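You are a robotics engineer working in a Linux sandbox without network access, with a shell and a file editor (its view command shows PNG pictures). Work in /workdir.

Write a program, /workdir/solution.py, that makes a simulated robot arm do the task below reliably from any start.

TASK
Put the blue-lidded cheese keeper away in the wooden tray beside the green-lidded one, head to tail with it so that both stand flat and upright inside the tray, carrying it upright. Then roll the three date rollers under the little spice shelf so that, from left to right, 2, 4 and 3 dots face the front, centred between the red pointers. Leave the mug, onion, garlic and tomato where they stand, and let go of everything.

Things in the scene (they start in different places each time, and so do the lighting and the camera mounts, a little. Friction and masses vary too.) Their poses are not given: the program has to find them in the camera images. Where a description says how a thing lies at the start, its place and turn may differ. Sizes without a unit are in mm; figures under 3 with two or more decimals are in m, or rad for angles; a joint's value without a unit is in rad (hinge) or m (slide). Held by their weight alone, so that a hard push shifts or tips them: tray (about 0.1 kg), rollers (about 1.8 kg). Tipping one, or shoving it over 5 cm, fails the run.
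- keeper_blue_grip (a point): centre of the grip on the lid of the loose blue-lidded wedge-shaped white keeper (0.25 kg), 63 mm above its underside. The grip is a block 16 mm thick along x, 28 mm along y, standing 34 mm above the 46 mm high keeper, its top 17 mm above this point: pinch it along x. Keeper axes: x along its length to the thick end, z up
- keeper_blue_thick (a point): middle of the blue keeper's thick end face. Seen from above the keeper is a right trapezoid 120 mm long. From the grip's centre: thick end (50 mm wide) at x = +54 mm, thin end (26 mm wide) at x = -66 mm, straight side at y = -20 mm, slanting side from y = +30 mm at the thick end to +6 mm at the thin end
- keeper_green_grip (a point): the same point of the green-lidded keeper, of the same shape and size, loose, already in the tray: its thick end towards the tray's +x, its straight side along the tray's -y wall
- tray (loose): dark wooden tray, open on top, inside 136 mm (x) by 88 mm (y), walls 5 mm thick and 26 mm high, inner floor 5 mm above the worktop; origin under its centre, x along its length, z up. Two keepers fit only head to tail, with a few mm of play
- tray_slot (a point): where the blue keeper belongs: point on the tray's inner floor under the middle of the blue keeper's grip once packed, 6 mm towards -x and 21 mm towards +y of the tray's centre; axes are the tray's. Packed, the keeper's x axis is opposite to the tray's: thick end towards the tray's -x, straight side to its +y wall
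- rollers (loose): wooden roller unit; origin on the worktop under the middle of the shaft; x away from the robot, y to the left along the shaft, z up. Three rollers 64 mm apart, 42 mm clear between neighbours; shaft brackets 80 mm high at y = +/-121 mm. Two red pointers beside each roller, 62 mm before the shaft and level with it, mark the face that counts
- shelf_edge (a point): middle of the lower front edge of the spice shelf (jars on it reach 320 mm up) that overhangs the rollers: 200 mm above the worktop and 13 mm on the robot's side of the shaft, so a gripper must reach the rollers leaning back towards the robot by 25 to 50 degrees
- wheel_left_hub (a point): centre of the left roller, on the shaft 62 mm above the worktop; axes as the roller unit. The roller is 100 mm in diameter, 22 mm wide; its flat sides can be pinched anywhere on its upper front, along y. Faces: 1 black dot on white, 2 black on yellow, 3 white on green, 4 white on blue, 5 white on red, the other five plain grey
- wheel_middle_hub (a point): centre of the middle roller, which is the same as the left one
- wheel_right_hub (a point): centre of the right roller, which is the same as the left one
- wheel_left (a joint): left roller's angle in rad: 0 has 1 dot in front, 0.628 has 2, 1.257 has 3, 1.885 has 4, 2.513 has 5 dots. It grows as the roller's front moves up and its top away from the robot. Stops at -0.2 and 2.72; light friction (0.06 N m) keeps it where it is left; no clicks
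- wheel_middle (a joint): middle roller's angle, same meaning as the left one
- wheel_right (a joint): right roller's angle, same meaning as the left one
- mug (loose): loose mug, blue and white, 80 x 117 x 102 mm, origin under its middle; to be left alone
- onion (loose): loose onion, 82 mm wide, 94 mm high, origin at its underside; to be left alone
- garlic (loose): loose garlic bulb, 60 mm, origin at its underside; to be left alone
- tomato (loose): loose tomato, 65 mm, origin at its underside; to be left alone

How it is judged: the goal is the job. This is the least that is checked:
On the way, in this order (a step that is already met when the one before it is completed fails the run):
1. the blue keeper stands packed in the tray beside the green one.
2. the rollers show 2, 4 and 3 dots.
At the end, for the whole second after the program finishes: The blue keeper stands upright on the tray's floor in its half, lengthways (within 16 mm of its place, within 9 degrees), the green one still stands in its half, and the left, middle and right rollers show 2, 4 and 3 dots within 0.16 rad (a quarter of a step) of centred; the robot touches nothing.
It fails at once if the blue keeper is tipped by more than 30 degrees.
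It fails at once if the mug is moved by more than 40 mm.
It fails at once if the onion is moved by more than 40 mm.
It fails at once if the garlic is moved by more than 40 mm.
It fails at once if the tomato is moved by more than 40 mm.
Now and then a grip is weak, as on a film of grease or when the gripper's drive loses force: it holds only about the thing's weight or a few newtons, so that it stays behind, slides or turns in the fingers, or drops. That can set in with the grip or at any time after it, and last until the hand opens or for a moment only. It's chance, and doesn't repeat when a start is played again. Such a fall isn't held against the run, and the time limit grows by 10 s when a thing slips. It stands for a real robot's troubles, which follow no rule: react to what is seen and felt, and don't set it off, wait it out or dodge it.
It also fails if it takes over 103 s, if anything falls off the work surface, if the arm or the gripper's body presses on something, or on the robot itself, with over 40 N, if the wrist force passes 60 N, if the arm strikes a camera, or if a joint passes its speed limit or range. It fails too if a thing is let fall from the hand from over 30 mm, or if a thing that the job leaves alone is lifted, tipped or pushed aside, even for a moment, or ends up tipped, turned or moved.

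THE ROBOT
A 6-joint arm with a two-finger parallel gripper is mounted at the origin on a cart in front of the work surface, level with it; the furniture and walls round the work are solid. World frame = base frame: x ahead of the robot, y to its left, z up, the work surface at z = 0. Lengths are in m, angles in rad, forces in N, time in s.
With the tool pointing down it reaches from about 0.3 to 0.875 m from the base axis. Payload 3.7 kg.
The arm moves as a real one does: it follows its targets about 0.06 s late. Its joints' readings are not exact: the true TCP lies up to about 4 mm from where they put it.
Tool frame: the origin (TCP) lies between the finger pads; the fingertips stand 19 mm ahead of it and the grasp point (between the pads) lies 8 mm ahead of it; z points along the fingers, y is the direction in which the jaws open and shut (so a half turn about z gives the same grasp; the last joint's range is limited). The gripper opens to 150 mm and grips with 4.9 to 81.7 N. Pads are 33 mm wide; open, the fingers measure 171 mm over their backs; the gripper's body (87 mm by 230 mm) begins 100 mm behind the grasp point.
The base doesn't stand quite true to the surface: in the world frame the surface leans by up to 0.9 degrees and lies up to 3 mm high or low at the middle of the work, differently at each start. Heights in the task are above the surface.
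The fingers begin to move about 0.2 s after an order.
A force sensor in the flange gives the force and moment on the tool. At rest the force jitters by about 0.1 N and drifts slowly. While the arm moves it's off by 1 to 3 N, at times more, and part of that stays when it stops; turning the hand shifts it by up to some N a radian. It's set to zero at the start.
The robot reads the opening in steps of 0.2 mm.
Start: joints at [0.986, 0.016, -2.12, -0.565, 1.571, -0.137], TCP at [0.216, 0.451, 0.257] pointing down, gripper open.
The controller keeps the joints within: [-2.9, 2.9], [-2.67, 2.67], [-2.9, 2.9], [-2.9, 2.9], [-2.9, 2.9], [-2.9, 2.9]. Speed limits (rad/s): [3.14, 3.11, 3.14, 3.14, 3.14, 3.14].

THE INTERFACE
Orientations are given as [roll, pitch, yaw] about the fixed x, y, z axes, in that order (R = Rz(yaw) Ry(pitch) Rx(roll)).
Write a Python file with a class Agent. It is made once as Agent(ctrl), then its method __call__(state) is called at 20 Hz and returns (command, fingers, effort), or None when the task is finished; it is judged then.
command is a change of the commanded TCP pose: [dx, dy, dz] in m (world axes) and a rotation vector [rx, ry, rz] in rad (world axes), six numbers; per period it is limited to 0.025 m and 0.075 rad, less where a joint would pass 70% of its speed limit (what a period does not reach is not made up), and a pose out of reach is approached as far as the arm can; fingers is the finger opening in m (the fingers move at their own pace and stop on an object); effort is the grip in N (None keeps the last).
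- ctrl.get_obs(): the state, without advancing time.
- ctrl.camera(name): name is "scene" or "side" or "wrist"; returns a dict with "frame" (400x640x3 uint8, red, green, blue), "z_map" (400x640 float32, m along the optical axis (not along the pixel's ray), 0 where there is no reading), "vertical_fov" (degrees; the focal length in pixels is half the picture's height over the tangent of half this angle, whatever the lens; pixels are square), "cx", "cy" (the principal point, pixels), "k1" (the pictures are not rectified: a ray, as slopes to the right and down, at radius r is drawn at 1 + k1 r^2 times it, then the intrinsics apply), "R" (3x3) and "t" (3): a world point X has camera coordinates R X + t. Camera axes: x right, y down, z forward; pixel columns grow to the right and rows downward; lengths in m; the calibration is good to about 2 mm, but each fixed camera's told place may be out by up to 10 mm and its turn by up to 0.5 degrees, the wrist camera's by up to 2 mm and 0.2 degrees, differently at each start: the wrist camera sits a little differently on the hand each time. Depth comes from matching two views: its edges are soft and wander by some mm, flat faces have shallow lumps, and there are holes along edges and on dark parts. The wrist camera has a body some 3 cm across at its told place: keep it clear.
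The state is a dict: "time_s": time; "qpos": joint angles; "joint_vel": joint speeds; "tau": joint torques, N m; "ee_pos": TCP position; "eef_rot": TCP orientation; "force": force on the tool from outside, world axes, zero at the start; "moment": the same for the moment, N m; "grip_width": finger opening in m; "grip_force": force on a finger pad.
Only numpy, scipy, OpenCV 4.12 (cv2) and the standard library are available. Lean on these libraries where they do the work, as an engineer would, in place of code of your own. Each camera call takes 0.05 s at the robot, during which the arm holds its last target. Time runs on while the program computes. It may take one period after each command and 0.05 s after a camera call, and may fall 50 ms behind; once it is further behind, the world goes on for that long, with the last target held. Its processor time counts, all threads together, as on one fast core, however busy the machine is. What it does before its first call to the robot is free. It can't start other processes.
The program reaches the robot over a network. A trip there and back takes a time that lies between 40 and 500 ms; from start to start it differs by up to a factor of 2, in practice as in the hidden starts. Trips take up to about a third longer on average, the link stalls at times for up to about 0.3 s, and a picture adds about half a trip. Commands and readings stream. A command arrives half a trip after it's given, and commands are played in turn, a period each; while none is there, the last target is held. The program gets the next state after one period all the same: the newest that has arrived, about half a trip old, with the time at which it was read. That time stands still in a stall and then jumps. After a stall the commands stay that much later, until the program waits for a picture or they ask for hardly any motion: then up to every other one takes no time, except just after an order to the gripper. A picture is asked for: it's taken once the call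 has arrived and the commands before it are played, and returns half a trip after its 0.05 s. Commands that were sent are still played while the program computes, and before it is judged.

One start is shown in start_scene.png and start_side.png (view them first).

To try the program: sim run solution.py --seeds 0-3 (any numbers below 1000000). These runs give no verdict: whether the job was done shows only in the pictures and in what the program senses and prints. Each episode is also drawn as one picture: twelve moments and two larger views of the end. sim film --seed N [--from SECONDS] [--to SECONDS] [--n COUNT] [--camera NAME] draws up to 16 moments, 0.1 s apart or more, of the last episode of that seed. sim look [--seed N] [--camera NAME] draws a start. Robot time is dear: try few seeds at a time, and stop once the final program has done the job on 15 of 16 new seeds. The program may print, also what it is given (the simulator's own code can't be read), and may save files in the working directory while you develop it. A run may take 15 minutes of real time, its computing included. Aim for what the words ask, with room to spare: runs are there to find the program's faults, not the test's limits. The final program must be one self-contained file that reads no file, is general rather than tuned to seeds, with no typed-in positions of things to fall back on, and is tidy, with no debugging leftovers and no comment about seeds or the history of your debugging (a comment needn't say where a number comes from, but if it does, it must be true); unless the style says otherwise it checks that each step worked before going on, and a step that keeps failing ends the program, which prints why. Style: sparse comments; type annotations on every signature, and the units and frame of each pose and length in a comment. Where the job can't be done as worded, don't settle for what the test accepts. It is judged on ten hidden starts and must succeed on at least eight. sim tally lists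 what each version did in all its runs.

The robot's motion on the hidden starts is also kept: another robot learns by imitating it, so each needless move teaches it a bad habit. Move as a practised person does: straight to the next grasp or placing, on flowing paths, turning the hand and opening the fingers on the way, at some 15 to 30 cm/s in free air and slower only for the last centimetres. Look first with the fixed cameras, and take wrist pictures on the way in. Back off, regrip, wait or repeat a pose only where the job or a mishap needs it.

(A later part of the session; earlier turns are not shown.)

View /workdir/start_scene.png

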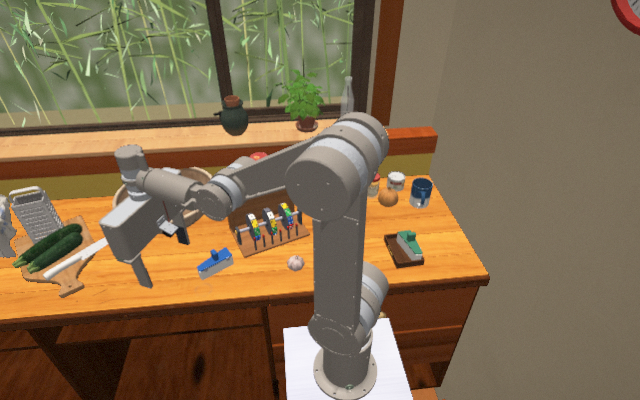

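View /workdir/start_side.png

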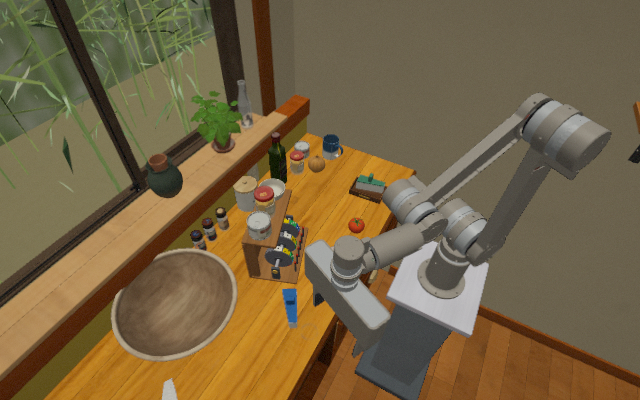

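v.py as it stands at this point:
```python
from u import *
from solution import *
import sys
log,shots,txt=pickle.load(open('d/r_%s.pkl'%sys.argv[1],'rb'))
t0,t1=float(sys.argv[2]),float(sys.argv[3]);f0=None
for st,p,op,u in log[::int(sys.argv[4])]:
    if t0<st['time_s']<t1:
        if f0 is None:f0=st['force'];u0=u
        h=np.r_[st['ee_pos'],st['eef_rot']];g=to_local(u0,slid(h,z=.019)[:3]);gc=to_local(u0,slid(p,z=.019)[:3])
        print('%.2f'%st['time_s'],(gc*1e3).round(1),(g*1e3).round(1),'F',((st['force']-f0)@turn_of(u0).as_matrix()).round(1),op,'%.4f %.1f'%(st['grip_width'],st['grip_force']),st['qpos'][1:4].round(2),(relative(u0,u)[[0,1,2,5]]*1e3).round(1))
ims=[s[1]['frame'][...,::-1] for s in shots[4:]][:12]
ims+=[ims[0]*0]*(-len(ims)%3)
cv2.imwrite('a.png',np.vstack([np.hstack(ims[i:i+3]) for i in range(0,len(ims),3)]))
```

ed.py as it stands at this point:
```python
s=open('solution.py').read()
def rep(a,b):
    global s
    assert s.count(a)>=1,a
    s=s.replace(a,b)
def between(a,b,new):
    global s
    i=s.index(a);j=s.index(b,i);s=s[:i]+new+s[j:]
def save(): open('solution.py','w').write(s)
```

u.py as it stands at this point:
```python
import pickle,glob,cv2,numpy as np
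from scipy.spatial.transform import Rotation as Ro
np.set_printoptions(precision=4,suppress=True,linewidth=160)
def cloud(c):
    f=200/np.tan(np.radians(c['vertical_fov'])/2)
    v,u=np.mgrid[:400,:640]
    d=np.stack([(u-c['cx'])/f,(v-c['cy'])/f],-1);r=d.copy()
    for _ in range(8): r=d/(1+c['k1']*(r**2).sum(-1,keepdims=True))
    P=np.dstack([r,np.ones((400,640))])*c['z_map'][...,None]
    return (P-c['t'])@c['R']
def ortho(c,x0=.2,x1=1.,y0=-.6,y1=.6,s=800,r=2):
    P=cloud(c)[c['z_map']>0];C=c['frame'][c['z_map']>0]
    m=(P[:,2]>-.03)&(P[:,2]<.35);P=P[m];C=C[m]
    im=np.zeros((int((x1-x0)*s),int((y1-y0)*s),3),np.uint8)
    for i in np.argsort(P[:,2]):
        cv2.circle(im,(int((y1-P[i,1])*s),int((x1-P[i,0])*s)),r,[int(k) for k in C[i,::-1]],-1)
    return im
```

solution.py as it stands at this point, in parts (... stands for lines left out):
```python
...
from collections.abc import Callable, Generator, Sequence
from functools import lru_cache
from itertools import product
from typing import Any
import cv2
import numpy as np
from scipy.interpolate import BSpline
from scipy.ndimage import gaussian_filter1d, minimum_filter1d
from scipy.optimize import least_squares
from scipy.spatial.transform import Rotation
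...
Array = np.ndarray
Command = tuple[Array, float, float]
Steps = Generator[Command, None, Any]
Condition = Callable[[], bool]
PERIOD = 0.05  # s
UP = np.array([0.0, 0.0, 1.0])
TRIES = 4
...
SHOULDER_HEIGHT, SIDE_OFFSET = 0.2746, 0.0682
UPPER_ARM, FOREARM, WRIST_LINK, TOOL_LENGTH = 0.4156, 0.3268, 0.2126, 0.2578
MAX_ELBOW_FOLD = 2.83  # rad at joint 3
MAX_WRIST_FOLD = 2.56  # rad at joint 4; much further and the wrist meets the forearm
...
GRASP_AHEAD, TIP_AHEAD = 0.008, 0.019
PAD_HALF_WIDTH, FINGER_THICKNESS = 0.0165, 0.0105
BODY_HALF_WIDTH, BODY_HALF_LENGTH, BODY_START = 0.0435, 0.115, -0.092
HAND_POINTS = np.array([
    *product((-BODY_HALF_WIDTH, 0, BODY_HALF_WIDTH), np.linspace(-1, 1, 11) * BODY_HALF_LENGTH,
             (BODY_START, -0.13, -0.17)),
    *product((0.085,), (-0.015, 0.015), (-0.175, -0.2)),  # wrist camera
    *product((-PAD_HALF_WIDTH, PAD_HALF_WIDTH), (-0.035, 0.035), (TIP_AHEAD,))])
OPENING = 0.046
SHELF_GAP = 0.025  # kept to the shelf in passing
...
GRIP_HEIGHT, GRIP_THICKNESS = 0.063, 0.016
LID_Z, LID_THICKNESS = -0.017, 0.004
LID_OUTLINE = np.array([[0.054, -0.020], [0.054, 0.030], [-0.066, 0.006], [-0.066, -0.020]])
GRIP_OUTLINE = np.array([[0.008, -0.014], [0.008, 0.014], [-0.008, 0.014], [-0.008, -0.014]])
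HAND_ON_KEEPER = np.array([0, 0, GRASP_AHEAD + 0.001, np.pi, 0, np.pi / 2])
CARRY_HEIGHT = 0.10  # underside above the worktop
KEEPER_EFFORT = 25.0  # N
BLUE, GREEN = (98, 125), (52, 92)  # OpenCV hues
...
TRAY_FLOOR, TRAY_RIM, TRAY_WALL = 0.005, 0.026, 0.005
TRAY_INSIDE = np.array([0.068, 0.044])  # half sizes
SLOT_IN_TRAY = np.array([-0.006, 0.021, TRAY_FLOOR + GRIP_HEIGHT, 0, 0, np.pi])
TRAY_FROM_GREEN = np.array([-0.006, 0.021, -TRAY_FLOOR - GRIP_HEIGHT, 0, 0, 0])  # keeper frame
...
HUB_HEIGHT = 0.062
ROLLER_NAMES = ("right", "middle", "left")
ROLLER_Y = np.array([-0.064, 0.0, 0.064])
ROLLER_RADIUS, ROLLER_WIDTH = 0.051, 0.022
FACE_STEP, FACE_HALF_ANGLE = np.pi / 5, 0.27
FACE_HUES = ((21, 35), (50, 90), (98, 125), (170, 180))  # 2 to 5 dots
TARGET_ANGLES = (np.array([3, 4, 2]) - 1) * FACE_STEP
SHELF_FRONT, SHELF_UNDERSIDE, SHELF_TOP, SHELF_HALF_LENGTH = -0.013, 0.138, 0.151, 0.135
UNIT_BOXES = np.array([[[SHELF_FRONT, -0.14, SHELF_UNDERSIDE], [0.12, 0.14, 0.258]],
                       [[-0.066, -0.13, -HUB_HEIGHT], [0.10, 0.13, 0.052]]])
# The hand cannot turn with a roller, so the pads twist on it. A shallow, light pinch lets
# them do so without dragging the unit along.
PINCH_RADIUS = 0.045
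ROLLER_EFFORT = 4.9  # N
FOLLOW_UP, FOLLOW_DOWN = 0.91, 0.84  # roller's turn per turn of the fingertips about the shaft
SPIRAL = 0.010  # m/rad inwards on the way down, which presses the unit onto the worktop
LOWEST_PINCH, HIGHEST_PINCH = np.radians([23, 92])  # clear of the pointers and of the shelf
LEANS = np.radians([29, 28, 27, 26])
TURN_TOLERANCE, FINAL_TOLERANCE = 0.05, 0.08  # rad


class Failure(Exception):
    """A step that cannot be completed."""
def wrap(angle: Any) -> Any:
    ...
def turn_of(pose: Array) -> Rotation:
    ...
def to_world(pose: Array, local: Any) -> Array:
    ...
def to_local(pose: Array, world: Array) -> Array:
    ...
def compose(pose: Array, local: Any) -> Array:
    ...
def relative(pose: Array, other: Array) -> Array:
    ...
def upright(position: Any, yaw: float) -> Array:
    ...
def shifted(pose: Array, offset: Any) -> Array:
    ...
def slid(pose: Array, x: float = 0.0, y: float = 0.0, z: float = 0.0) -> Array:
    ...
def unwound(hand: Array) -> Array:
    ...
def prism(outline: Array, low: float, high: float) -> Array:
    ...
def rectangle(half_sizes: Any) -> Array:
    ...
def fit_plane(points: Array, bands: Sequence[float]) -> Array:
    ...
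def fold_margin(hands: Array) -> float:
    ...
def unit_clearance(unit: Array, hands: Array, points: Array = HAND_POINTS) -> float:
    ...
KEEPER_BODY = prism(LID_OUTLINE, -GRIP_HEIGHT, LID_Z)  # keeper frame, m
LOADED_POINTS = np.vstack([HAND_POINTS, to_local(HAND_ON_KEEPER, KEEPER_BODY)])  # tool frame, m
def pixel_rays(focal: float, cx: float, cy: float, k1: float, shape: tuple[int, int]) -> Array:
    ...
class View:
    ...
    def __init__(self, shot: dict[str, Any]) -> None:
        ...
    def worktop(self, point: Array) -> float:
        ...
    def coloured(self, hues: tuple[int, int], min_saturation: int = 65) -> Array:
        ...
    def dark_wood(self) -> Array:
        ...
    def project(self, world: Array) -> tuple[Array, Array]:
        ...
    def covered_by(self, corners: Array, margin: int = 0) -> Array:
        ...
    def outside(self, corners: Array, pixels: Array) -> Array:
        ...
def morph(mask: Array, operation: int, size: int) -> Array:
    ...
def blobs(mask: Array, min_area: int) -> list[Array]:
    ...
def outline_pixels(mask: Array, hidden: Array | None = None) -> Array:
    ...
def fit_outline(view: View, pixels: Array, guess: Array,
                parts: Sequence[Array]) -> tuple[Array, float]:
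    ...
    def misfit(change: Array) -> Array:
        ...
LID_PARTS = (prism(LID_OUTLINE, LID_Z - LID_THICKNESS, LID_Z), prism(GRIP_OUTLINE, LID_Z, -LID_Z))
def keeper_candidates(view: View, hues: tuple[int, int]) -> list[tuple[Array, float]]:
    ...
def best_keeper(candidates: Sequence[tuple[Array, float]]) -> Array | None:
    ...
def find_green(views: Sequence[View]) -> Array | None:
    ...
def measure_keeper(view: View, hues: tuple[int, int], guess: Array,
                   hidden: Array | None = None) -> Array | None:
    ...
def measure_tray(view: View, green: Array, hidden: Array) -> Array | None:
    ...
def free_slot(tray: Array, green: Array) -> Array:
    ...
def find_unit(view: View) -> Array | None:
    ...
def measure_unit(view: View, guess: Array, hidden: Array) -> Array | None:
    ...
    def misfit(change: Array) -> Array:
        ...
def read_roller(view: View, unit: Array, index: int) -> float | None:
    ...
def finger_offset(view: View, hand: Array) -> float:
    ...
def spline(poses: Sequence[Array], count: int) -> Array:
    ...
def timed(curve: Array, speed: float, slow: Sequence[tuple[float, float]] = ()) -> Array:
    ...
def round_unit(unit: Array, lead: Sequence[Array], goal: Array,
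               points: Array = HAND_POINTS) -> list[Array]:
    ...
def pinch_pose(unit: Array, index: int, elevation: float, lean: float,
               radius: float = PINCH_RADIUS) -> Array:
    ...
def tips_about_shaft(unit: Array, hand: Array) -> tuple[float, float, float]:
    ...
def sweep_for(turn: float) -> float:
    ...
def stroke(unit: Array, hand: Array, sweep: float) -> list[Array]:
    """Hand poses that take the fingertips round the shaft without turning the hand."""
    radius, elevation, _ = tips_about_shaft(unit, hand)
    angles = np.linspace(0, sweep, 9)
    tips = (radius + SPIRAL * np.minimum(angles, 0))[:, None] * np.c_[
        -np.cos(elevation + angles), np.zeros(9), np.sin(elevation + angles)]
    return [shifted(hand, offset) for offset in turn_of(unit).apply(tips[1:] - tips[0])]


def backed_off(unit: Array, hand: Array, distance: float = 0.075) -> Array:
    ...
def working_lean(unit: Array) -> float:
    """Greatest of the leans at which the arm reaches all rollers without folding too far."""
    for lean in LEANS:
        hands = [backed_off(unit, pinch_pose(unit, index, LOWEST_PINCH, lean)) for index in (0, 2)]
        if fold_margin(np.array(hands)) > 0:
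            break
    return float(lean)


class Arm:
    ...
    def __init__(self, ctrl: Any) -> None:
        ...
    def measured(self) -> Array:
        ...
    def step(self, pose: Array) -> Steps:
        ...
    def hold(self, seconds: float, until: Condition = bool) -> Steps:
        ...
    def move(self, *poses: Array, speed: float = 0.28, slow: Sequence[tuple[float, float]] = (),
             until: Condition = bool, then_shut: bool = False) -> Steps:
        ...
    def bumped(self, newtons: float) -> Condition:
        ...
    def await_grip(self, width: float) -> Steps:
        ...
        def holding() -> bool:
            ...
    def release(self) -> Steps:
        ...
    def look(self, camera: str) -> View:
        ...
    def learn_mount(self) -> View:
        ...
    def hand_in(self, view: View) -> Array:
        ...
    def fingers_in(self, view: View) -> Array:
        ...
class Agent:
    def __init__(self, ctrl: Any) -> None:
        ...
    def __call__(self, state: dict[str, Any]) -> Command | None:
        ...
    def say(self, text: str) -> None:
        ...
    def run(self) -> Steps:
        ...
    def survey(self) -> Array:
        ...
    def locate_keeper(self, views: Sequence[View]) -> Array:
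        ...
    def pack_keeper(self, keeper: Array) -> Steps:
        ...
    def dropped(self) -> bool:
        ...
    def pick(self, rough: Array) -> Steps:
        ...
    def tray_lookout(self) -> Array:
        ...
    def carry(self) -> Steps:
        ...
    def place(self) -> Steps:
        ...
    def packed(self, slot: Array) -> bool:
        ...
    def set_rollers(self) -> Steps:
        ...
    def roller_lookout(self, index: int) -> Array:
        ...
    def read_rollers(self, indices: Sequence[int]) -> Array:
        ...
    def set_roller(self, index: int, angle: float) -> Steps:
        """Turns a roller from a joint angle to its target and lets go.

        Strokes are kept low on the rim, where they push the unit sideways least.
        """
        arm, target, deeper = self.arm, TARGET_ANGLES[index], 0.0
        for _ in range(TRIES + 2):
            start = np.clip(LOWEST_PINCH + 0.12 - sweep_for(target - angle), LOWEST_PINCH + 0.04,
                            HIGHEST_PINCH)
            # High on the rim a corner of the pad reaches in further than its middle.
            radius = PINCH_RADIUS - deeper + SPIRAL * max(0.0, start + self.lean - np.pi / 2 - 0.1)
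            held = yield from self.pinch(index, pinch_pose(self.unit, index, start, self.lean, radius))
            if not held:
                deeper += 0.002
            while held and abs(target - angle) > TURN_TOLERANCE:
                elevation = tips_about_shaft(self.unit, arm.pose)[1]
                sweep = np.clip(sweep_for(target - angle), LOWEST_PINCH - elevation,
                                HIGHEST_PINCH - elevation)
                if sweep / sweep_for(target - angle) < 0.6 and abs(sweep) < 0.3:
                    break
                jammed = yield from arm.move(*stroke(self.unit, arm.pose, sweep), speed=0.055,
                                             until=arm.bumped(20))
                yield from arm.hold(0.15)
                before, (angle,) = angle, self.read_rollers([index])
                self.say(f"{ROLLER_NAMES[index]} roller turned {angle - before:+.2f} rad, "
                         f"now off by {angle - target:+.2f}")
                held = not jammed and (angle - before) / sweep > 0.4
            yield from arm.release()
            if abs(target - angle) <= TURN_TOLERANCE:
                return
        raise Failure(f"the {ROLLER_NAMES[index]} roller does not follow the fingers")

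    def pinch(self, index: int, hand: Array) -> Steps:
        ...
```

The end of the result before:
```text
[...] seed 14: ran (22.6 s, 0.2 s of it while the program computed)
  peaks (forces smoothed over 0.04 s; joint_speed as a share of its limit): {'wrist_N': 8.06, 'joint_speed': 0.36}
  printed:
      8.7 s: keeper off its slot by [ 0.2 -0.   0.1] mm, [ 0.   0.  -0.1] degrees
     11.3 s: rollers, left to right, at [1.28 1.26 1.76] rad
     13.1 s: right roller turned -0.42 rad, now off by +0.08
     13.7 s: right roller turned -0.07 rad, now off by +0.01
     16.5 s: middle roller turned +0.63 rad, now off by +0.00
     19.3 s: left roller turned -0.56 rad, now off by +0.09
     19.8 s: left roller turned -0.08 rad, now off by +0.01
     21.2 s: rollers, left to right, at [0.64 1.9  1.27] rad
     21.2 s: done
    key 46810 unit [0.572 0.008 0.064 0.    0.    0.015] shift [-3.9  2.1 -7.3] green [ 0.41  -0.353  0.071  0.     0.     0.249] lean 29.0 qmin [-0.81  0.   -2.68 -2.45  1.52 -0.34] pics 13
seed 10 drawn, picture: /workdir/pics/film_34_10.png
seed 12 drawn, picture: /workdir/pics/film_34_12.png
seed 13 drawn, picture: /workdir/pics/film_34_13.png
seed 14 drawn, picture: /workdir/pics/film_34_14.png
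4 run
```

```bash
cd /workdir; python3 v.py 47491 12.0 13.7 1;  python3 v.py 47491 19.9 21.5 1
```

```text
12.05 [  1.7 -64.   49.4] [  1.7 -63.4  48.7] F [0. 0. 0.] 0.0 0.0447 0.0 [ 0.75 -2.25 -1.94] [0. 0. 0. 0.]
12.09 [  1.7 -64.   49.4] [  1.7 -63.4  48.9] F [0.5 0.2 0.1] 0.0 0.0399 0.0 [ 0.75 -2.25 -1.94] [0. 0. 0. 0.]
12.15 [  1.7 -64.   49.4] [  1.9 -63.4  49.3] F [ 0.5 -0.   0.7] 0.0 0.0310 0.0 [ 0.75 -2.25 -1.94] [0. 0. 0. 0.]
12.20 [  0.4 -64.   49. ] [  1.9 -63.7  49.7] F [-0.2 -6.2 -0.4] 0.0 0.0226 3.8 [ 0.75 -2.25 -1.94] [0. 0. 0. 0.]
12.25 [ -1.8 -64.   48.5] [  2.  -63.7  49.7] F [ 0.4 -1.4 -3.5] 0.0 0.0217 4.9 [ 0.75 -2.25 -1.94] [0. 0. 0. 0.]
12.29 [ -4.4 -64.   47.7] [  1.9 -63.8  49.7] F [ 0.8 -0.6 -3.2] 0.0 0.0217 4.9 [ 0.75 -2.25 -1.94] [0. 0. 0. 0.]
12.35 [ -7.  -64.   46.9] [  2.  -63.8  49.7] F [ 0.8 -0.4 -3.2] 0.0 0.0217 4.9 [ 0.75 -2.25 -1.94] [0. 0. 0. 0.]
12.38 [ -9.6 -64.   45.9] [  1.8 -63.8  49.7] F [ 2.7 -0.5 -3.8] 0.0 0.0217 4.9 [ 0.75 -2.25 -1.94] [0. 0. 0. 0.]
12.45 [-12.1 -64.   44.7] [  0.4 -63.6  49.8] F [ 3.3  0.8 -5.8] 0.0 0.0217 4.9 [ 0.75 -2.26 -1.95] [0. 0. 0. 0.]
12.49 [-14.5 -64.   43.4] [ -1.4 -63.5  49.7] F [ 3.7  1.  -4.2] 0.0 0.0217 4.9 [ 0.75 -2.26 -1.95] [0. 0. 0. 0.]
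12.55 [-16.8 -64.   41.9] [ -4.5 -63.6  49.5] F [ 2.3  0.9 -1.7] 0.0 0.0217 4.9 [ 0.75 -2.27 -1.96] [0. 0. 0. 0.]
12.58 [-19.  -64.   40.3] [ -6.2 -63.6  49.3] F [ 2.2  1.9 -0.1] 0.0 0.0217 4.9 [ 0.75 -2.28 -1.97] [0. 0. 0. 0.]
12.65 [-21.1 -64.   38.5] [ -9.4 -63.6  48.4] F [2.1 1.8 3. ] 0.0 0.0217 4.9 [ 0.75 -2.29 -1.99] [0. 0. 0. 0.]
12.70 [-23.1 -64.   36.6] [-11.6 -63.6  47.6] F [0.7 2.9 5.7] 0.0 0.0217 5.0 [ 0.76 -2.3  -2.  ] [0. 0. 0. 0.]
12.72 [-25.  -64.   34.6] [-12.7 -63.6  47.1] F [-0.   3.   7.3] 0.0 0.0217 5.0 [ 0.76 -2.3  -2.  ] [0. 0. 0. 0.]
12.80 [-26.7 -64.   32.5] [-16.  -63.6  44.9] F [-0.6  2.7  7.9] 0.0 0.0219 5.0 [ 0.77 -2.31 -2.02] [0. 0. 0. 0.]
12.85 [-28.3 -64.   30.2] [-18.3 -63.6  43.1] F [-0.8  2.3  8.1] 0.0 0.0219 5.0 [ 0.77 -2.32 -2.03] [0. 0. 0. 0.]
12.88 [-29.7 -64.   27.9] [-19.4 -63.5  42.2] F [-0.3  3.   8.2] 0.0 0.0219 5.0 [ 0.77 -2.32 -2.04] [0. 0. 0. 0.]
12.88 [-31.  -64.   25.4] [-19.4 -63.5  42.2] F [-0.3  3.   8.2] 0.0 0.0219 5.0 [ 0.77 -2.32 -2.04] [0. 0. 0. 0.]
12.99 [-32.1 -64.   22.9] [-24.  -63.6  37.5] F [-0.3  3.   6.8] 0.0 0.0221 4.9 [ 0.79 -2.33 -2.06] [0. 0. 0. 0.]
13.05 [-33.  -64.   20.3] [-25.9 -63.5  34.9] F [-1.1  2.6  7.1] 0.0 0.0221 4.9 [ 0.79 -2.34 -2.07] [0. 0. 0. 0.]
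13.08 [-33.6 -64.   18.1] [-26.6 -63.5  33.9] F [-1.5  2.3  7.4] 0.0 0.0221 4.9 [ 0.8  -2.34 -2.08] [0. 0. 0. 0.]
13.14 [-34.  -64.   16.9] [-27.7 -63.5  32.4] F [-2.3  3.   7.8] 0.0 0.0221 4.9 [ 0.81 -2.34 -2.09] [0. 0. 0. 0.]
13.20 [-34.1 -64.   16.6] [-29.2 -63.5  29.7] F [-1.8  2.3  8.1] 0.0 0.0221 4.9 [ 0.81 -2.35 -2.1 ] [0. 0. 0. 0.]
13.24 [-34.1 -64.   16.6] [-30.4 -63.6  27.4] F [-2.   0.9  7.9] 0.0 0.0221 4.9 [ 0.82 -2.35 -2.11] [0. 0. 0. 0.]
13.29 [-34.1 -64.   16.6] [-31.5 -63.7  24.6] F [-2.8  1.5  7.1] 0.0 0.0221 4.9 [ 0.83 -2.35 -2.12] [0. 0. 0. 0.]
13.34 [-34.1 -64.   16.6] [-32.4 -63.8  21.8] F [-2.4  1.3  6.8] 0.0 0.0221 4.9 [ 0.84 -2.35 -2.13] [0. 0. 0. 0.]
13.40 [-34.3 -64.   15.3] [-33.3 -63.9  19.1] F [-2.7  0.8  6.2] 0.0 0.0221 4.9 [ 0.85 -2.35 -2.14] [ -4.5  -0.1   0.2 -14.4]
13.67 [-34.6 -64.   13.7] [-33.8 -64.   17.6] F [-2.7  0.5  5.4] 0.0 0.0221 4.9 [ 0.85 -2.35 -2.14] [ -4.5  -0.1   0.2 -14.4]
19.94 [-8.4 64.  46.5] [-8.8 64.  44.8] F [0. 0. 0.] 0.0 0.0454 0.0 [ 0.76 -2.19 -1.87] [0. 0. 0. 0.]
19.99 [-8.4 64.  46.5] [-8.6 64.  45.3] F [-0.2 -0.1 -0.3] 0.0 0.0399 0.0 [ 0.76 -2.19 -1.87] [0. 0. 0. 0.]
20.04 [-8.4 64.  46.5] [-8.5 64.1 45.9] F [-0.2  0.6  0.3] 0.0 0.0323 0.0 [ 0.76 -2.19 -1.87] [0. 0. 0. 0.]
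20.09 [-8.4 64.  46.5] [-8.3 64.1 46.5] F [-0.3  0.2 -0.1] 0.0 0.0239 0.0 [ 0.76 -2.19 -1.87] [0. 0. 0. 0.]
20.14 [-9.6 64.  45.9] [-8.3 64.  46.7] F [-0.1 -0.6 -2.9] 0.0 0.0215 4.9 [ 0.76 -2.19 -1.87] [0. 0. 0. 0.]
20.19 [-11.7  64.   44.9] [-8.3 64.  46.7] F [ 0.  -0.6 -3.2] 0.0 0.0215 4.9 [ 0.76 -2.19 -1.87] [0. 0. 0. 0.]
20.24 [-14.1  64.   43.7] [-8.3 64.  46.7] F [ 0.1 -0.6 -3.3] 0.0 0.0215 4.9 [ 0.76 -2.19 -1.87] [0. 0. 0. 0.]
20.29 [-16.4  64.   42.2] [-8.3 64.  46.7] F [ 0.1 -0.4 -3.5] 0.0 0.0215 4.9 [ 0.76 -2.19 -1.87] [0. 0. 0. 0.]
20.33 [-18.6  64.   40.6] [-8.3 64.  46.7] F [ 2.7 -0.3 -4.7] 0.0 0.0215 4.9 [ 0.76 -2.19 -1.87] [0. 0. 0. 0.]
20.39 [-20.8  64.   38.9] [-9.3 63.8 46.9] F [ 3.  -0.1 -6.1] 0.0 0.0213 4.9 [ 0.76 -2.2  -1.88] [0. 0. 0. 0.]
20.43 [-22.8  64.   37. ] [-10.7  63.7  46.7] F [ 3.3 -0.6 -3.1] 0.0 0.0215 4.9 [ 0.76 -2.2  -1.88] [0. 0. 0. 0.]
20.47 [-24.7  64.   35. ] [-12.1  63.7  46.5] F [ 2.4 -0.4 -0.6] 0.0 0.0215 4.9 [ 0.76 -2.21 -1.89] [0. 0. 0. 0.]
20.54 [-26.4  64.   32.9] [-15.4  63.7  45.1] F [ 1.4 -1.   3.8] 0.0 0.0215 5.0 [ 0.77 -2.22 -1.91] [0. 0. 0. 0.]
20.59 [-28.1  64.   30.7] [-17.5  63.7  43.9] F [-0.5 -2.1  7.1] 0.0 0.0217 5.0 [ 0.77 -2.22 -1.92] [0. 0. 0. 0.]
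20.64 [-29.5  64.   28.4] [-19.6  63.7  42.1] F [ 0.3 -2.7  7.3] 0.0 0.0217 5.0 [ 0.77 -2.23 -1.93] [0. 0. 0. 0.]
20.68 [-30.8  64.   25.9] [-21.4  63.7  40.4] F [-1.  -3.3  6.6] 0.0 0.0219 5.0 [ 0.78 -2.23 -1.94] [0. 0. 0. 0.]
20.73 [-31.9  64.   23.4] [-23.4  63.7  38.2] F [-0.2 -3.5  6.8] 0.0 0.0221 5.0 [ 0.78 -2.24 -1.95] [0. 0. 0. 0.]
20.77 [-32.8  64.   21.1] [-24.9  63.7  36.3] F [-1.2 -3.1  6.9] 0.0 0.0221 4.9 [ 0.79 -2.24 -1.96] [0. 0. 0. 0.]
20.84 [-33.3  64.   19.7] [-27.1  63.9  33.3] F [-1.4 -2.1  6.3] 0.0 0.0221 4.9 [ 0.8  -2.25 -1.97] [0. 0. 0. 0.]
20.89 [-33.4  64.   19.2] [-28.6  64.1  30.8] F [-1.8 -1.8  6. ] 0.0 0.0221 4.9 [ 0.8  -2.25 -1.98] [0. 0. 0. 0.]
20.93 [-33.4  64.   19.2] [-29.7  64.2  28.7] F [-2.6 -0.5  6.6] 0.0 0.0221 4.9 [ 0.81 -2.25 -1.99] [0. 0. 0. 0.]
20.98 [-33.4  64.   19.2] [-30.7  64.3  26.6] F [-1.8 -1.4  6.5] 0.0 0.0221 4.9 [ 0.82 -2.26 -1.99] [0. 0. 0. 0.]
21.02 [-33.4  64.   19.2] [-31.7  64.4  24. ] F [-2.7 -0.3  6.2] 0.0 0.0221 4.9 [ 0.82 -2.26 -2.  ] [0. 0. 0. 0.]
21.09 [-33.8  64.   17.9] [-32.7  64.5  21.4] F [-2.6  0.1  6.1] 0.0 0.0221 4.9 [ 0.83 -2.26 -2.01] [-2.5  0.5 -0.4  4.9]
21.38 [-34.3  64.   15.8] [-33.   64.5  20.7] F [-2.  -0.7  4.6] 0.0 0.0221 4.9 [ 0.83 -2.26 -2.01] [-2.5  0.5 -0.4  4.9]
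21.40 [-34.6  64.   13.9] [-33.   64.5  20.7] F [-1.9 -0.6  4.8] 0.0 0.0221 4.9 [ 0.83 -2.26 -2.01] [-2.5  0.5 -0.4  4.9]
21.48 [-34.8  64.   13.1] [-33.   64.5  20.7] F [-1.8 -0.6  4.7] 0.0 0.0221 4.9 [ 0.83 -2.26 -2.01] [-2.5  0.5 -0.4  4.9]
```

```bash
cd /workdir; python3 - <<'E'
from ed import *
between("SPIRAL = 0.010","LOWEST_PINCH,","""PRESS_IN, SPIRAL = 0.0025, 0.006  # m and m/rad inwards on the way down, to hold the unit down
""")
rep("FOLLOW_UP, FOLLOW_DOWN = 0.91, 0.84","FOLLOW_UP, FOLLOW_DOWN = 0.91, 0.79")
between("    angles = np.linspace(0, sweep, 9)","    return [shifted(hand, offset)","""    angles = np.linspace(0, sweep, 13)
    down = np.maximum(-angles, 0)
    radii = radius - SPIRAL * down - PRESS_IN * (elevation > np.pi / 4) * np.minimum(down / 0.1, 1)
    tips = radii[:, None] * np.c_[-np.cos(elevation + angles), 0 * angles, np.sin(elevation + angles)]
""")
rep("+ SPIRAL * max(0.0, start + self.lean - np.pi / 2 - 0.1)","+ 0.01 * max(0.0, start + self.lean - np.pi / 2 - 0.1)")
rep("speed=0.055","speed=0.05")
rep("arm.hold(0.15)","arm.hold(0.2)")
save()
E
cat solution.py wrap.py > dev.py; sim run dev.py --seeds 12,15,16,17
```

```text
seed 12: ran (22.18 s, 0.18 s of it while the program computed)
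  peaks (forces smoothed over 0.04 s; joint_speed as a share of its limit): {'wrist_N': 7.22, 'joint_speed': 0.29}
  printed:
      8.4 s: keeper off its slot by [ 0.1 -0.1  0.5] mm, [ 0.   0.  -0.1] degrees
     11.1 s: rollers, left to right, at [1.36 1.13 2.23] rad
     13.8 s: right roller turned -0.96 rad, now off by +0.01
     16.7 s: middle roller turned +0.74 rad, now off by -0.01
     19.6 s: left roller turned -0.70 rad, now off by +0.03
     20.8 s: rollers, left to right, at [0.66 1.88 1.26] rad
     20.8 s: done
    key 47491 unit [ 0.644  0.129  0.066  0.     0.    -0.028] shift [ -3.8   0.9 -11.1] green [ 0.497 -0.297  0.074  0.     0.    -0.202] lean 29.0 qmin [-0.6   0.02 -2.48 -2.15  1.41 -0.14] pics 11
seed 15: ran (22.89 s, 0.12 s of it while the program computed)
  peaks (forces smoothed over 0.04 s; joint_speed as a share of its limit): {'wrist_N': 22.71, 'joint_speed': 0.33}
  printed:
      8.3 s: keeper off its slot by [-0.1  0.3  0.5] mm, [ 0.   0.  -0.2] degrees
     11.1 s: rollers, left to right, at [1.61 1.11 1.88] rad
     13.1 s: right roller turned -0.53 rad, now off by +0.09
     14.5 s: right roller turned -0.08 rad, now off by +0.01
     17.4 s: middle roller turned +0.77 rad, now off by -0.00
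     20.5 s: left roller turned -0.98 rad, now off by +0.00
     21.6 s: rollers, left to right, at [0.63 1.89 1.27] rad
     21.6 s: done
    key 47662 unit [ 0.633  0.058  0.063  0.     0.    -0.077] shift [ 2.2  4.2 16.3] green [ 0.406 -0.285  0.065  0.     0.    -0.085] lean 29.0 qmin [-0.7   0.02 -2.56 -2.21  1.44 -0.14] pics 12
seed 16: ran (23.1 s, 0.17 s of it while the program computed)
  peaks (forces smoothed over 0.04 s; joint_speed as a share of its limit): {'wrist_N': 9.09, 'joint_speed': 0.47}
  printed:
      9.6 s: keeper off its slot by [-0.   0.   0.2] mm, [ 0.   0.  -0.1] degrees
     12.1 s: rollers, left to right, at [1.63 1.23 1.86] rad
     14.3 s: right roller turned -0.58 rad, now off by +0.02
     17.2 s: middle roller turned +0.66 rad, now off by +0.01
     20.5 s: left roller turned -0.99 rad, now off by +0.01
     21.7 s: rollers, left to right, at [0.65 1.9  1.27] rad
     21.7 s: done
    key 45615 unit [ 0.564  0.026  0.066  0.     0.    -0.122] shift [-2.5  1.2 -3. ] green [ 0.486 -0.314  0.075  0.     0.     0.17 ] lean 29.0 qmin [-0.66 -0.25 -2.76 -2.49  1.46 -0.24] pics 11
seed 17: ran (23.23 s, 0.05 s of it while the program computed)
  peaks (forces smoothed over 0.04 s; joint_speed as a share of its limit): {'wrist_N': 32.79, 'joint_speed': 0.32}
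  printed:
      9.0 s: keeper off its slot by [-3.3  1.4  0.7] mm, [ 0.   0.  -0.1] degrees
     11.8 s: rollers, left to right, at [1.58 1.07 2.03] rad
     14.3 s: right roller turned -0.77 rad, now off by +0.00
     17.4 s: middle roller turned +0.82 rad, now off by +0.00
     20.7 s: left roller turned -0.99 rad, now off by -0.04
     21.9 s: rollers, left to right, at [0.6  1.91 1.25] rad
     21.9 s: done
    key 44660 unit [ 0.606  0.093  0.067  0.     0.    -0.072] shift [-4.7  1.5 -6.6] green [ 0.446 -0.352  0.067  0.     0.    -0.252] lean 29.0 qmin [-0.74  0.01 -2.61 -2.28  1.43 -0.14] pics 11
seed 12 drawn, picture: /workdir/pics/film_38_12.png
seed 15 drawn, picture: /workdir/pics/film_38_15.png
seed 16 drawn, picture: /workdir/pics/film_38_16.png
seed 17 drawn, picture: /workdir/pics/film_38_17.png
4 run
```

```bash
cd /workdir; python3 v.py 47662 12.0 14.6 1; cp a.png b.png; echo; cat > v3.py <<'E'
from u import *
import sys
log,shots,txt=pickle.load(open('d/r_%s.pkl'%sys.argv[1],'rb'))
t0,t1=float(sys.argv[2]),float(sys.argv[3])
for st,p,op,u in log[::int(sys.argv[4])]:
    if t0<st['time_s']<t1: print('%.2f'%st['time_s'],(p[:3]*1e3).round(1),(st['ee_pos']*1e3).round(1),st['force'].round(1),op,'%.4f %.1f'%(st['grip_width'],st['grip_force']))
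ims=[s[1]['frame'][...,::-1] for s in shots[3:] if t0-3<s[2]['time_s']<t1+1][:12]
ims+=[ims[0]*0]*(-len(ims)%3)
cv2.imwrite('a.png',np.vstack([np.hstack(ims[i:i+3]) for i in range(0,len(ims),3)]))
E
python3 v3.py 44660 2.8 10 2
```

View /workdir/a.png

```text
12.03 [-12.  -64.   44.9] [-12.  -63.5  44.5] F [0. 0. 0.] 0.0 0.0375 0.0 [ 0.77 -2.38 -2.08] [0. 0. 0. 0.]
12.08 [-12.  -64.   44.9] [-11.9 -63.5  44.9] F [ 0.1 -0.2 -0.2] 0.0 0.0282 0.0 [ 0.77 -2.38 -2.08] [0. 0. 0. 0.]
12.13 [-12.8 -64.   43.9] [-11.8 -64.1  45.2] F [-0.7 -2.6  0. ] 0.0 0.0206 7.9 [ 0.76 -2.38 -2.08] [0. 0. 0. 0.]
12.18 [-14.2 -64.   42.2] [-11.8 -64.1  45.3] F [-1.5 -5.2  0.7] 0.0 0.0200 6.8 [ 0.76 -2.38 -2.08] [0. 0. 0. 0.]
12.22 [-15.9 -64.   40.5] [-11.8 -64.1  45.4] F [-1.2 -3.   0.1] 0.0 0.0197 7.7 [ 0.76 -2.38 -2.08] [0. 0. 0. 0.]
12.28 [-17.9 -64.   39. ] [-11.8 -64.1  45.4] F [-0.8 -3.4 -1. ] 0.0 0.0197 7.2 [ 0.76 -2.38 -2.08] [0. 0. 0. 0.]
12.32 [-20.  -64.   37.6] [-11.9 -63.9  45.6] F [ 0.7 -2.  -3. ] 0.0 0.0197 5.4 [ 0.77 -2.38 -2.08] [0. 0. 0. 0.]
12.38 [-22.  -64.   36.1] [-12.7 -63.5  45.4] F [ 2.5 -1.5  0.5] 0.0 0.0197 6.4 [ 0.77 -2.38 -2.09] [0. 0. 0. 0.]
12.41 [-23.8 -64.   34.4] [-13.2 -63.4  45. ] F [ 1.  -2.1  4.4] 0.0 0.0197 8.1 [ 0.77 -2.38 -2.1 ] [0. 0. 0. 0.]
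12.48 [-25.6 -64.   32.7] [-15.6 -63.4  43.3] F [-3.2 -3.  12.1] 0.0 0.0197 12.7 [ 0.78 -2.39 -2.12] [0. 0. 0. 0.]
12.53 [-27.3 -64.   30.8] [-17.6 -63.4  42.2] F [-4.2 -3.4 14.2] 0.0 0.0200 13.7 [ 0.79 -2.4  -2.13] [0. 0. 0. 0.]
12.58 [-28.8 -64.   28.8] [-19.5 -63.3  41. ] F [-5.2 -3.3 16.8] 0.0 0.0197 14.1 [ 0.79 -2.4  -2.14] [0. 0. 0. 0.]
12.63 [-28.8 -64.   28.8] [-21.2 -63.3  40.1] F [-7.  -3.9 19.7] 0.0 0.0197 14.9 [ 0.8  -2.41 -2.15] [0. 0. 0. 0.]
12.68 [-28.8 -64.   28.8] [-22.7 -63.3  39.1] F [-7.3 -3.  20.6] 0.0 0.0197 14.8 [ 0.8  -2.41 -2.17] [0. 0. 0. 0.]
12.73 [-28.8 -64.   28.8] [-24.2 -63.3  37.5] F [-6.7 -2.1 21.1] 0.0 0.0197 13.0 [ 0.81 -2.42 -2.18] [0. 0. 0. 0.]
12.78 [-28.8 -64.   28.8] [-25.6 -63.2  35.8] F [-7.3 -1.7 19.5] 0.0 0.0197 12.1 [ 0.82 -2.42 -2.19] [0. 0. 0. 0.]
12.82 [-28.8 -64.   28.8] [-26.9 -63.1  33.5] F [-5.4 -1.9 14.5] 0.046 0.0197 10.6 [ 0.82 -2.42 -2.19] [ 6.   1.8  0.2 17.1]
13.09 [-28.8 -64.   28.8] [-27.5 -62.8  32.4] F [-4.5 -1.6 10.7] 0.046 0.0193 8.1 [ 0.82 -2.42 -2.19] [ 6.   1.8  0.2 17.1]
13.15 [-28.8 -64.   28.8] [-27.5 -62.9  32.4] F [-4.3 -1.6 10.7] 0.046 0.0193 8.1 [ 0.82 -2.42 -2.19] [ 6.   1.8  0.2 17.1]
13.19 [-28.8 -64.   28.8] [-27.5 -62.9  32.4] F [-4.4 -1.8 10.8] 0.046 0.0193 8.1 [ 0.82 -2.42 -2.19] [ 6.   1.8  0.2 17.1]
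13.24 [-28.8 -64.   28.8] [-27.5 -62.9  32.4] F [-4.3 -1.3 10.3] 0.046 0.0193 8.1 [ 0.82 -2.42 -2.19] [ 6.   1.8  0.2 17.1]
13.30 [-28.8 -64.   28.8] [-27.5 -62.9  32.4] F [-4.1 -1.4 10.7] 0.046 0.0193 8.1 [ 0.82 -2.42 -2.19] [ 6.   1.8  0.2 17.1]
13.33 [-28.9 -63.5  28.1] [-27.5 -62.9  32.4] F [-4.4 -1.4 10.7] 0.0 0.0193 8.1 [ 0.82 -2.42 -2.19] [ 6.   1.8  0.2 17.1]
13.40 [-29.  -63.   27.3] [-27.7 -62.2  31.9] F [ 0.6 -0.3  0.2] 0.0 0.0243 0.0 [ 0.82 -2.42 -2.19] [ 6.   1.8  0.2 17.1]
13.45 [-29.  -62.8  27. ] [-28.1 -62.4  31. ] F [ 0.7 -0.5 -0.4] 0.0 0.0317 0.0 [ 0.82 -2.42 -2.19] [ 6.   1.8  0.2 17.1]
13.47 [-29.  -62.8  27. ] [-28.2 -62.4  30.7] F [ 0.7 -0.1 -0.1] 0.0 0.0358 0.0 [ 0.82 -2.42 -2.18] [ 6.   1.8  0.2 17.1]
13.55 [-29.  -62.8  27. ] [-28.6 -62.1  29.3] F [ 0.2 -0.4 -0.8] 0.0 0.0438 0.0 [ 0.83 -2.42 -2.18] [ 6.   1.8  0.2 17.1]
13.57 [-29.  -62.8  27. ] [-28.7 -61.9  28.8] F [-0.  -0.2 -0.4] 0.0 0.0447 0.0 [ 0.83 -2.42 -2.19] [ 6.   1.8  0.2 17.1]
13.65 [-29.  -62.8  27. ] [-28.9 -61.9  27.5] F [ 0.4 -0.2 -0.3] 0.0 0.0458 0.0 [ 0.83 -2.42 -2.19] [ 6.   1.8  0.2 17.1]
13.70 [-29.  -62.8  27. ] [-29.  -62.1  27.1] F [ 0.2 -0.8 -0.5] 0.0 0.0421 0.0 [ 0.83 -2.42 -2.19] [ 6.   1.8  0.2 17.1]
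13.74 [-29.  -62.8  27. ] [-28.9 -62.1  27.2] F [ 0.4 -0.5  0. ] 0.0 0.0362 0.0 [ 0.83 -2.42 -2.19] [ 6.   1.8  0.2 17.1]
13.80 [-29.  -62.8  27. ] [-28.9 -62.2  27.2] F [ 0.4 -0.3  0. ] 0.0 0.0269 0.0 [ 0.83 -2.42 -2.19] [ 6.   1.8  0.2 17.1]
13.83 [-29.6 -62.8  25.9] [-29.  -62.7  27.2] F [-1.4 -7.8  0.9] 0.0 0.0219 8.3 [ 0.83 -2.42 -2.19] [ 6.   1.8  0.2 17.1]
13.90 [-30.5 -62.8  24.1] [-28.9 -62.6  27.2] F [ 0.8 -1.2 -1.1] 0.0 0.0219 4.9 [ 0.83 -2.42 -2.19] [ 6.   1.8  0.2 17.1]
13.95 [-31.1 -62.9  22.7] [-28.9 -62.6  27.2] F [ 0.8 -1.  -1. ] 0.0 0.0219 4.9 [ 0.83 -2.42 -2.19] [ 6.   1.8  0.2 17.1]
13.98 [-31.3 -62.9  22.2] [-28.9 -62.6  27.2] F [ 0.8 -1.  -0.8] 0.0 0.0219 4.9 [ 0.83 -2.42 -2.19] [ 6.   1.8  0.2 17.1]
14.05 [-31.3 -62.9  22.2] [-29.  -62.6  27.2] F [ 2.3 -0.6 -2.7] 0.0 0.0219 4.9 [ 0.83 -2.42 -2.19] [ 6.   1.8  0.2 17.1]
14.10 [-31.3 -62.9  22.2] [-29.1 -62.5  27. ] F [ 0.2 -1.   1.5] 0.0 0.0219 4.9 [ 0.84 -2.42 -2.2 ] [ 6.   1.8  0.2 17.1]
14.15 [-31.3 -62.9  22.2] [-29.6 -62.6  26.1] F [-3.4 -0.6  6.7] 0.0 0.0219 5.0 [ 0.84 -2.42 -2.21] [ 6.   1.8  0.2 17.1]
14.19 [-31.3 -62.9  22.2] [-30.4 -62.5  24.6] F [-3.8 -1.4  6.5] 0.0 0.0219 4.9 [ 0.85 -2.43 -2.21] [ 6.   1.8  0.2 17.1]
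14.25 [-31.3 -62.9  22.2] [-31.1 -62.5  23.2] F [-3.6 -1.7  6.2] 0.046 0.0219 4.9 [ 0.85 -2.43 -2.21] [ 6.1  2.4  0.1 14.7]
14.52 [-31.3 -62.9  22.2] [-31.2 -62.5  23. ] F [-3.8 -1.4  6.3] 0.046 0.0219 4.9 [ 0.85 -2.43 -2.21] [ 6.1  2.4  0.1 14.7]
14.58 [-31.3 -62.9  22.2] [-31.1 -62.5  23. ] F [-3.8 -1.2  6.2] 0.046 0.0219 4.9 [ 0.85 -2.43 -2.21] [ 6.1  2.4  0.1 14.7]

2.85 [442.1 329.6 129.5] [408.  329.3 165.9] [ 1.8 -1.5  1.3] 0.046 0.0460 0.0
2.93 [444.1 329.7 114. ] [417.3 329.9 159.3] [ 2.  -1.6  1.4] 0.046 0.0460 0.0
3.04 [444.1 329.7 100.3] [433.9 330.6 144.2] [ 4.  -1.   1.2] 0.046 0.0460 0.0
3.14 [444.1 329.7  90.8] [444.5 330.7 126.6] [ 3.9 -0.6 -0.3] 0.046 0.0460 0.0
3.16 [444.1 329.7  82.4] [445.3 330.7 123.8] [ 3.3 -0.6 -0.3] 0.0 0.0460 0.0
3.35 [444.1 329.7  78.8] [443.7 329.4  97.7] [ 2.  -1.9 -2.1] 0.0 0.0460 0.0
3.45 [444.1 329.7  78.8] [445.9 330.6  95.9] [ 3.1 -1.3  1.6] 0.0 0.0460 0.0
3.54 [444.1 329.7  78.8] [445.9 330.6  88.3] [ 3.4 -0.8  0.3] 0.0 0.0460 0.0
3.65 [444.1 329.7  78.8] [444.2 329.6  79.2] [ 3.2 -0.3 -0. ] 0.0 0.0460 0.0
3.75 [444.1 329.7  78.8] [444.  329.5  78. ] [ 3.3 -1.   0.5] 0.0 0.0399 0.0
3.83 [444.1 329.7  78.8] [444.2 329.7  78.5] [ 3.3 -1.3  0.8] 0.0 0.0269 0.0
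3.92 [444.1 329.6  80.7] [444.3 329.9  79.1] [ 3.6 -1.1 -0.1] 0.0 0.0161 24.9
4.04 [444.1 329.4  88.3] [444.3 330.   79.1] [ 3.3 -1.3 -1.5] 0.0 0.0161 24.8
4.16 [444.  328.1 104.2] [444.3 330.   79.2] [ 3.7 -1.2 -2.2] 0.0 0.0161 24.8
4.25 [443.3 322.8 127.3] [443.5 329.6  80.7] [ 3.1 -1.1 -3.4] 0.0 0.0158 24.8
4.36 [441.8 310.  151.7] [442.8 329.1  89.9] [ 3.9 -0.6 -4.1] 0.0 0.0158 24.8
4.42 [439.3 288.7 169.3] [442.4 328.6 100.7] [ 2.9 -0.8 -3.8] 0.0 0.0158 24.8
4.55 [436.2 262.3 177.5] [442.  322.5 130.2] [ 3.4 -1.9 -4.1] 0.0 0.0158 24.8
4.66 [433.  234.5 178.6] [441.7 308.1 158.4] [ 3.8  0.7 -2.9] 0.0 0.0158 24.8
4.74 [430.4 206.6 178.3] [440.9 290.1 174.2] [ 4.5  1.6 -2.2] 0.0 0.0158 24.8
4.85 [428.5 178.7 178.1] [437.4 260.7 182.3] [ 5.2 -1.4 -1.2] 0.0 0.0158 24.8
4.95 [427.2 150.7 177.9] [432.9 231.9 181.3] [ 3.9  0.4 -2.4] 0.0 0.0158 24.8
5.05 [426.5 122.7 177.6] [429.7 203.6 179.6] [ 4.9 -2.4 -2.8] 0.0 0.0158 24.8
5.16 [426.3  94.7 177.4] [427.9 173.3 179.2] [ 2.3 -3.4 -2.4] 0.0 0.0158 24.8
5.24 [426.5  66.7 177.1] [427.  150.  179.1] [ 3.4 -2.2 -2.1] 0.0 0.0158 24.8
5.34 [427.1  38.8 176.9] [426.4 122.  178.9] [ 3.7 -1.6 -1.7] 0.0 0.0158 24.8
5.45 [428.2  10.8 176.7] [426.3  91.7 178.6] [ 3.7 -1.9 -1.8] 0.0 0.0158 24.8
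5.53 [430.  -17.2 176.4] [426.6  68.4 178.5] [ 3.8 -1.8 -2.6] 0.0 0.0158 24.8
5.65 [432.2 -45.1 176.2] [427.4  35.7 178.2] [ 2.5 -2.5 -3.7] 0.0 0.0158 24.8
5.75 [434.9 -72.9 175.9] [428.6   7.7 178.2] [ 2.9 -2.1 -3. ] 0.0 0.0158 24.8
5.86 [ 438.  -100.8  175.7] [430.1 -22.4 177.9] [ 3.1 -3.2 -3.3] 0.0 0.0158 24.8
5.92 [ 441.5 -128.6  175.5] [431.7 -41.  177.9] [ 3.  -4.7 -2. ] 0.0 0.0158 24.8
5.92 [ 445.2 -156.3  175.2] [431.7 -41.  177.9] [ 3.  -4.7 -2. ] 0.0 0.0158 24.8
6.16 [ 449.2 -184.   175. ] [ 438.4 -101.4  177.7] [ 3.5 -9.8 -3.3] 0.0 0.0158 24.8
6.26 [ 453.3 -210.7  174.8] [ 439.7 -111.5  177.1] [ 2.9 -1.4 -2.7] 0.0 0.0158 24.8
6.35 [ 456.7 -231.5  174.6] [ 443.3 -136.7  177.2] [ 3.5 -4.  -2.6] 0.0 0.0158 24.8
6.46 [ 458.8 -244.3  174.5] [ 447.9 -167.8  177.1] [ 3.1 -5.3 -2.9] 0.0 0.0158 24.8
6.54 [ 459.6 -249.2  174.4] [ 451.3 -190.9  176.8] [ 2.2 -4.  -4.1] 0.0 0.0158 24.8
6.64 [ 459.5 -251.6  173.6] [ 455.3 -216.6  176.5] [ 2.6 -5.3 -2.1] 0.0 0.0158 24.8
7.12 [ 457.9 -258.3  169.7] [ 460.1 -249.1  175.2] [ 0.9 -5.  -3.9] 0.0 0.0158 25.0
7.22 [ 455.  -270.4  162.2] [ 460.  -249.3  175. ] [ 1.8 -4.5 -2.7] 0.0 0.0158 25.0
7.33 [ 452.  -283.4  153.4] [ 459.2 -252.8  173.1] [ 2.3 -2.3 -2.7] 0.0 0.0158 25.0
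7.42 [ 449.1 -295.7  143.6] [ 457.6 -261.8  168.5] [ 2.3 -3.  -1.9] 0.0 0.0158 25.0
7.53 [ 446.5 -306.3  132.3] [ 454.  -275.2  159.3] [ 1.8 -4.4 -3.1] 0.0 0.0158 25.0
7.63 [ 445.6 -310.3  121.5] [ 450.3 -288.6  149. ] [ 1.8 -3.6 -2.2] 0.0 0.0158 25.0
7.71 [ 445.6 -310.3  114.9] [ 448.5 -297.7  141.9] [ 0.9 -5.4 -3. ] 0.0 0.0158 25.0
7.82 [ 445.6 -310.3  108.9] [ 446.4 -308.9  130. ] [ 1.7 -6.2 -3. ] 0.0 0.0158 25.0
7.92 [ 445.6 -310.3  102.9] [ 445.3 -311.7  119.2] [ 1.5 -5.  -4. ] 0.0 0.0158 25.0
8.03 [ 445.6 -310.3   96.9] [ 445.  -310.9  112. ] [ 1.9 -5.5 -2.6] 0.0 0.0158 25.0
8.12 [ 445.6 -310.3   90.9] [ 445.7 -310.8  107.8] [ 2.  -5.4 -2. ] 0.0 0.0158 25.0
8.22 [ 445.6 -310.3   84.9] [ 446.  -310.5  102.5] [ 1.8 -5.3 -2.4] 0.0 0.0158 25.0
8.33 [ 445.6 -310.3   79.5] [ 446.  -310.2   95.8] [ 1.4 -5.3 -2.8] 0.0 0.0158 25.0
8.43 [ 445.6 -310.3   76.8] [ 446.  -310.    89.7] [ 0.4 -5.4 -3.6] 0.0 0.0158 25.0
8.47 [ 445.6 -310.3   75.1] [ 445.9 -310.    87.6] [ 0.8 -4.5 -2.7] 0.0 0.0158 25.0
8.62 [ 445.6 -310.3   81.2] [ 447.3 -311.3   81. ] [-2.8 -3.1 24.1] 0.046 0.0158 25.0
9.07 [ 445.6 -310.3   81.2] [ 446.1 -310.    81.8] [ 2.  -5.7 -3. ] 0.046 0.0158 25.0
9.15 [ 445.6 -310.3   81.2] [ 446.  -309.9   81.7] [ 1.7 -5.4 -2.8] 0.046 0.0158 25.0
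9.25 [ 445.6 -310.3   83. ] [ 445.9 -309.8   81.6] [ 1.8 -5.  -2.8] 0.046 0.0158 25.0
9.32 [ 445.6 -310.1   90.8] [ 445.8 -309.8   81.6] [ 1.5 -4.8 -1. ] 0.046 0.0161 0.4
9.44 [ 445.6 -308.9  106.7] [ 445.9 -309.8   81.6] [ 1.7 -5.   0.1] 0.046 0.0308 0.0
9.57 [ 445.7 -304.3  129.8] [ 444.8 -308.8   83.9] [ 1.6 -5.6 -0.9] 0.046 0.0447 0.0
9.66 [ 445.9 -292.8  151.9] [ 444.6 -308.3   93.2] [ 1.1 -6.3 -1.5] 0.046 0.0458 0.0
9.74 [ 446.2 -276.3  163.5] [ 444.7 -307.1  108.1] [ 1.9 -4.7 -0.7] 0.046 0.0460 0.0
9.86 [ 446.6 -256.2  166.1] [ 445.5 -301.2  137.1] [ 1.8 -6.4 -0.5] 0.046 0.0460 0.0
9.96 [ 447.9 -235.3  166.1] [ 447.8 -289.7  160.3] [ 2.4 -7.7  1.8] 0.046 0.0460 0.0
```

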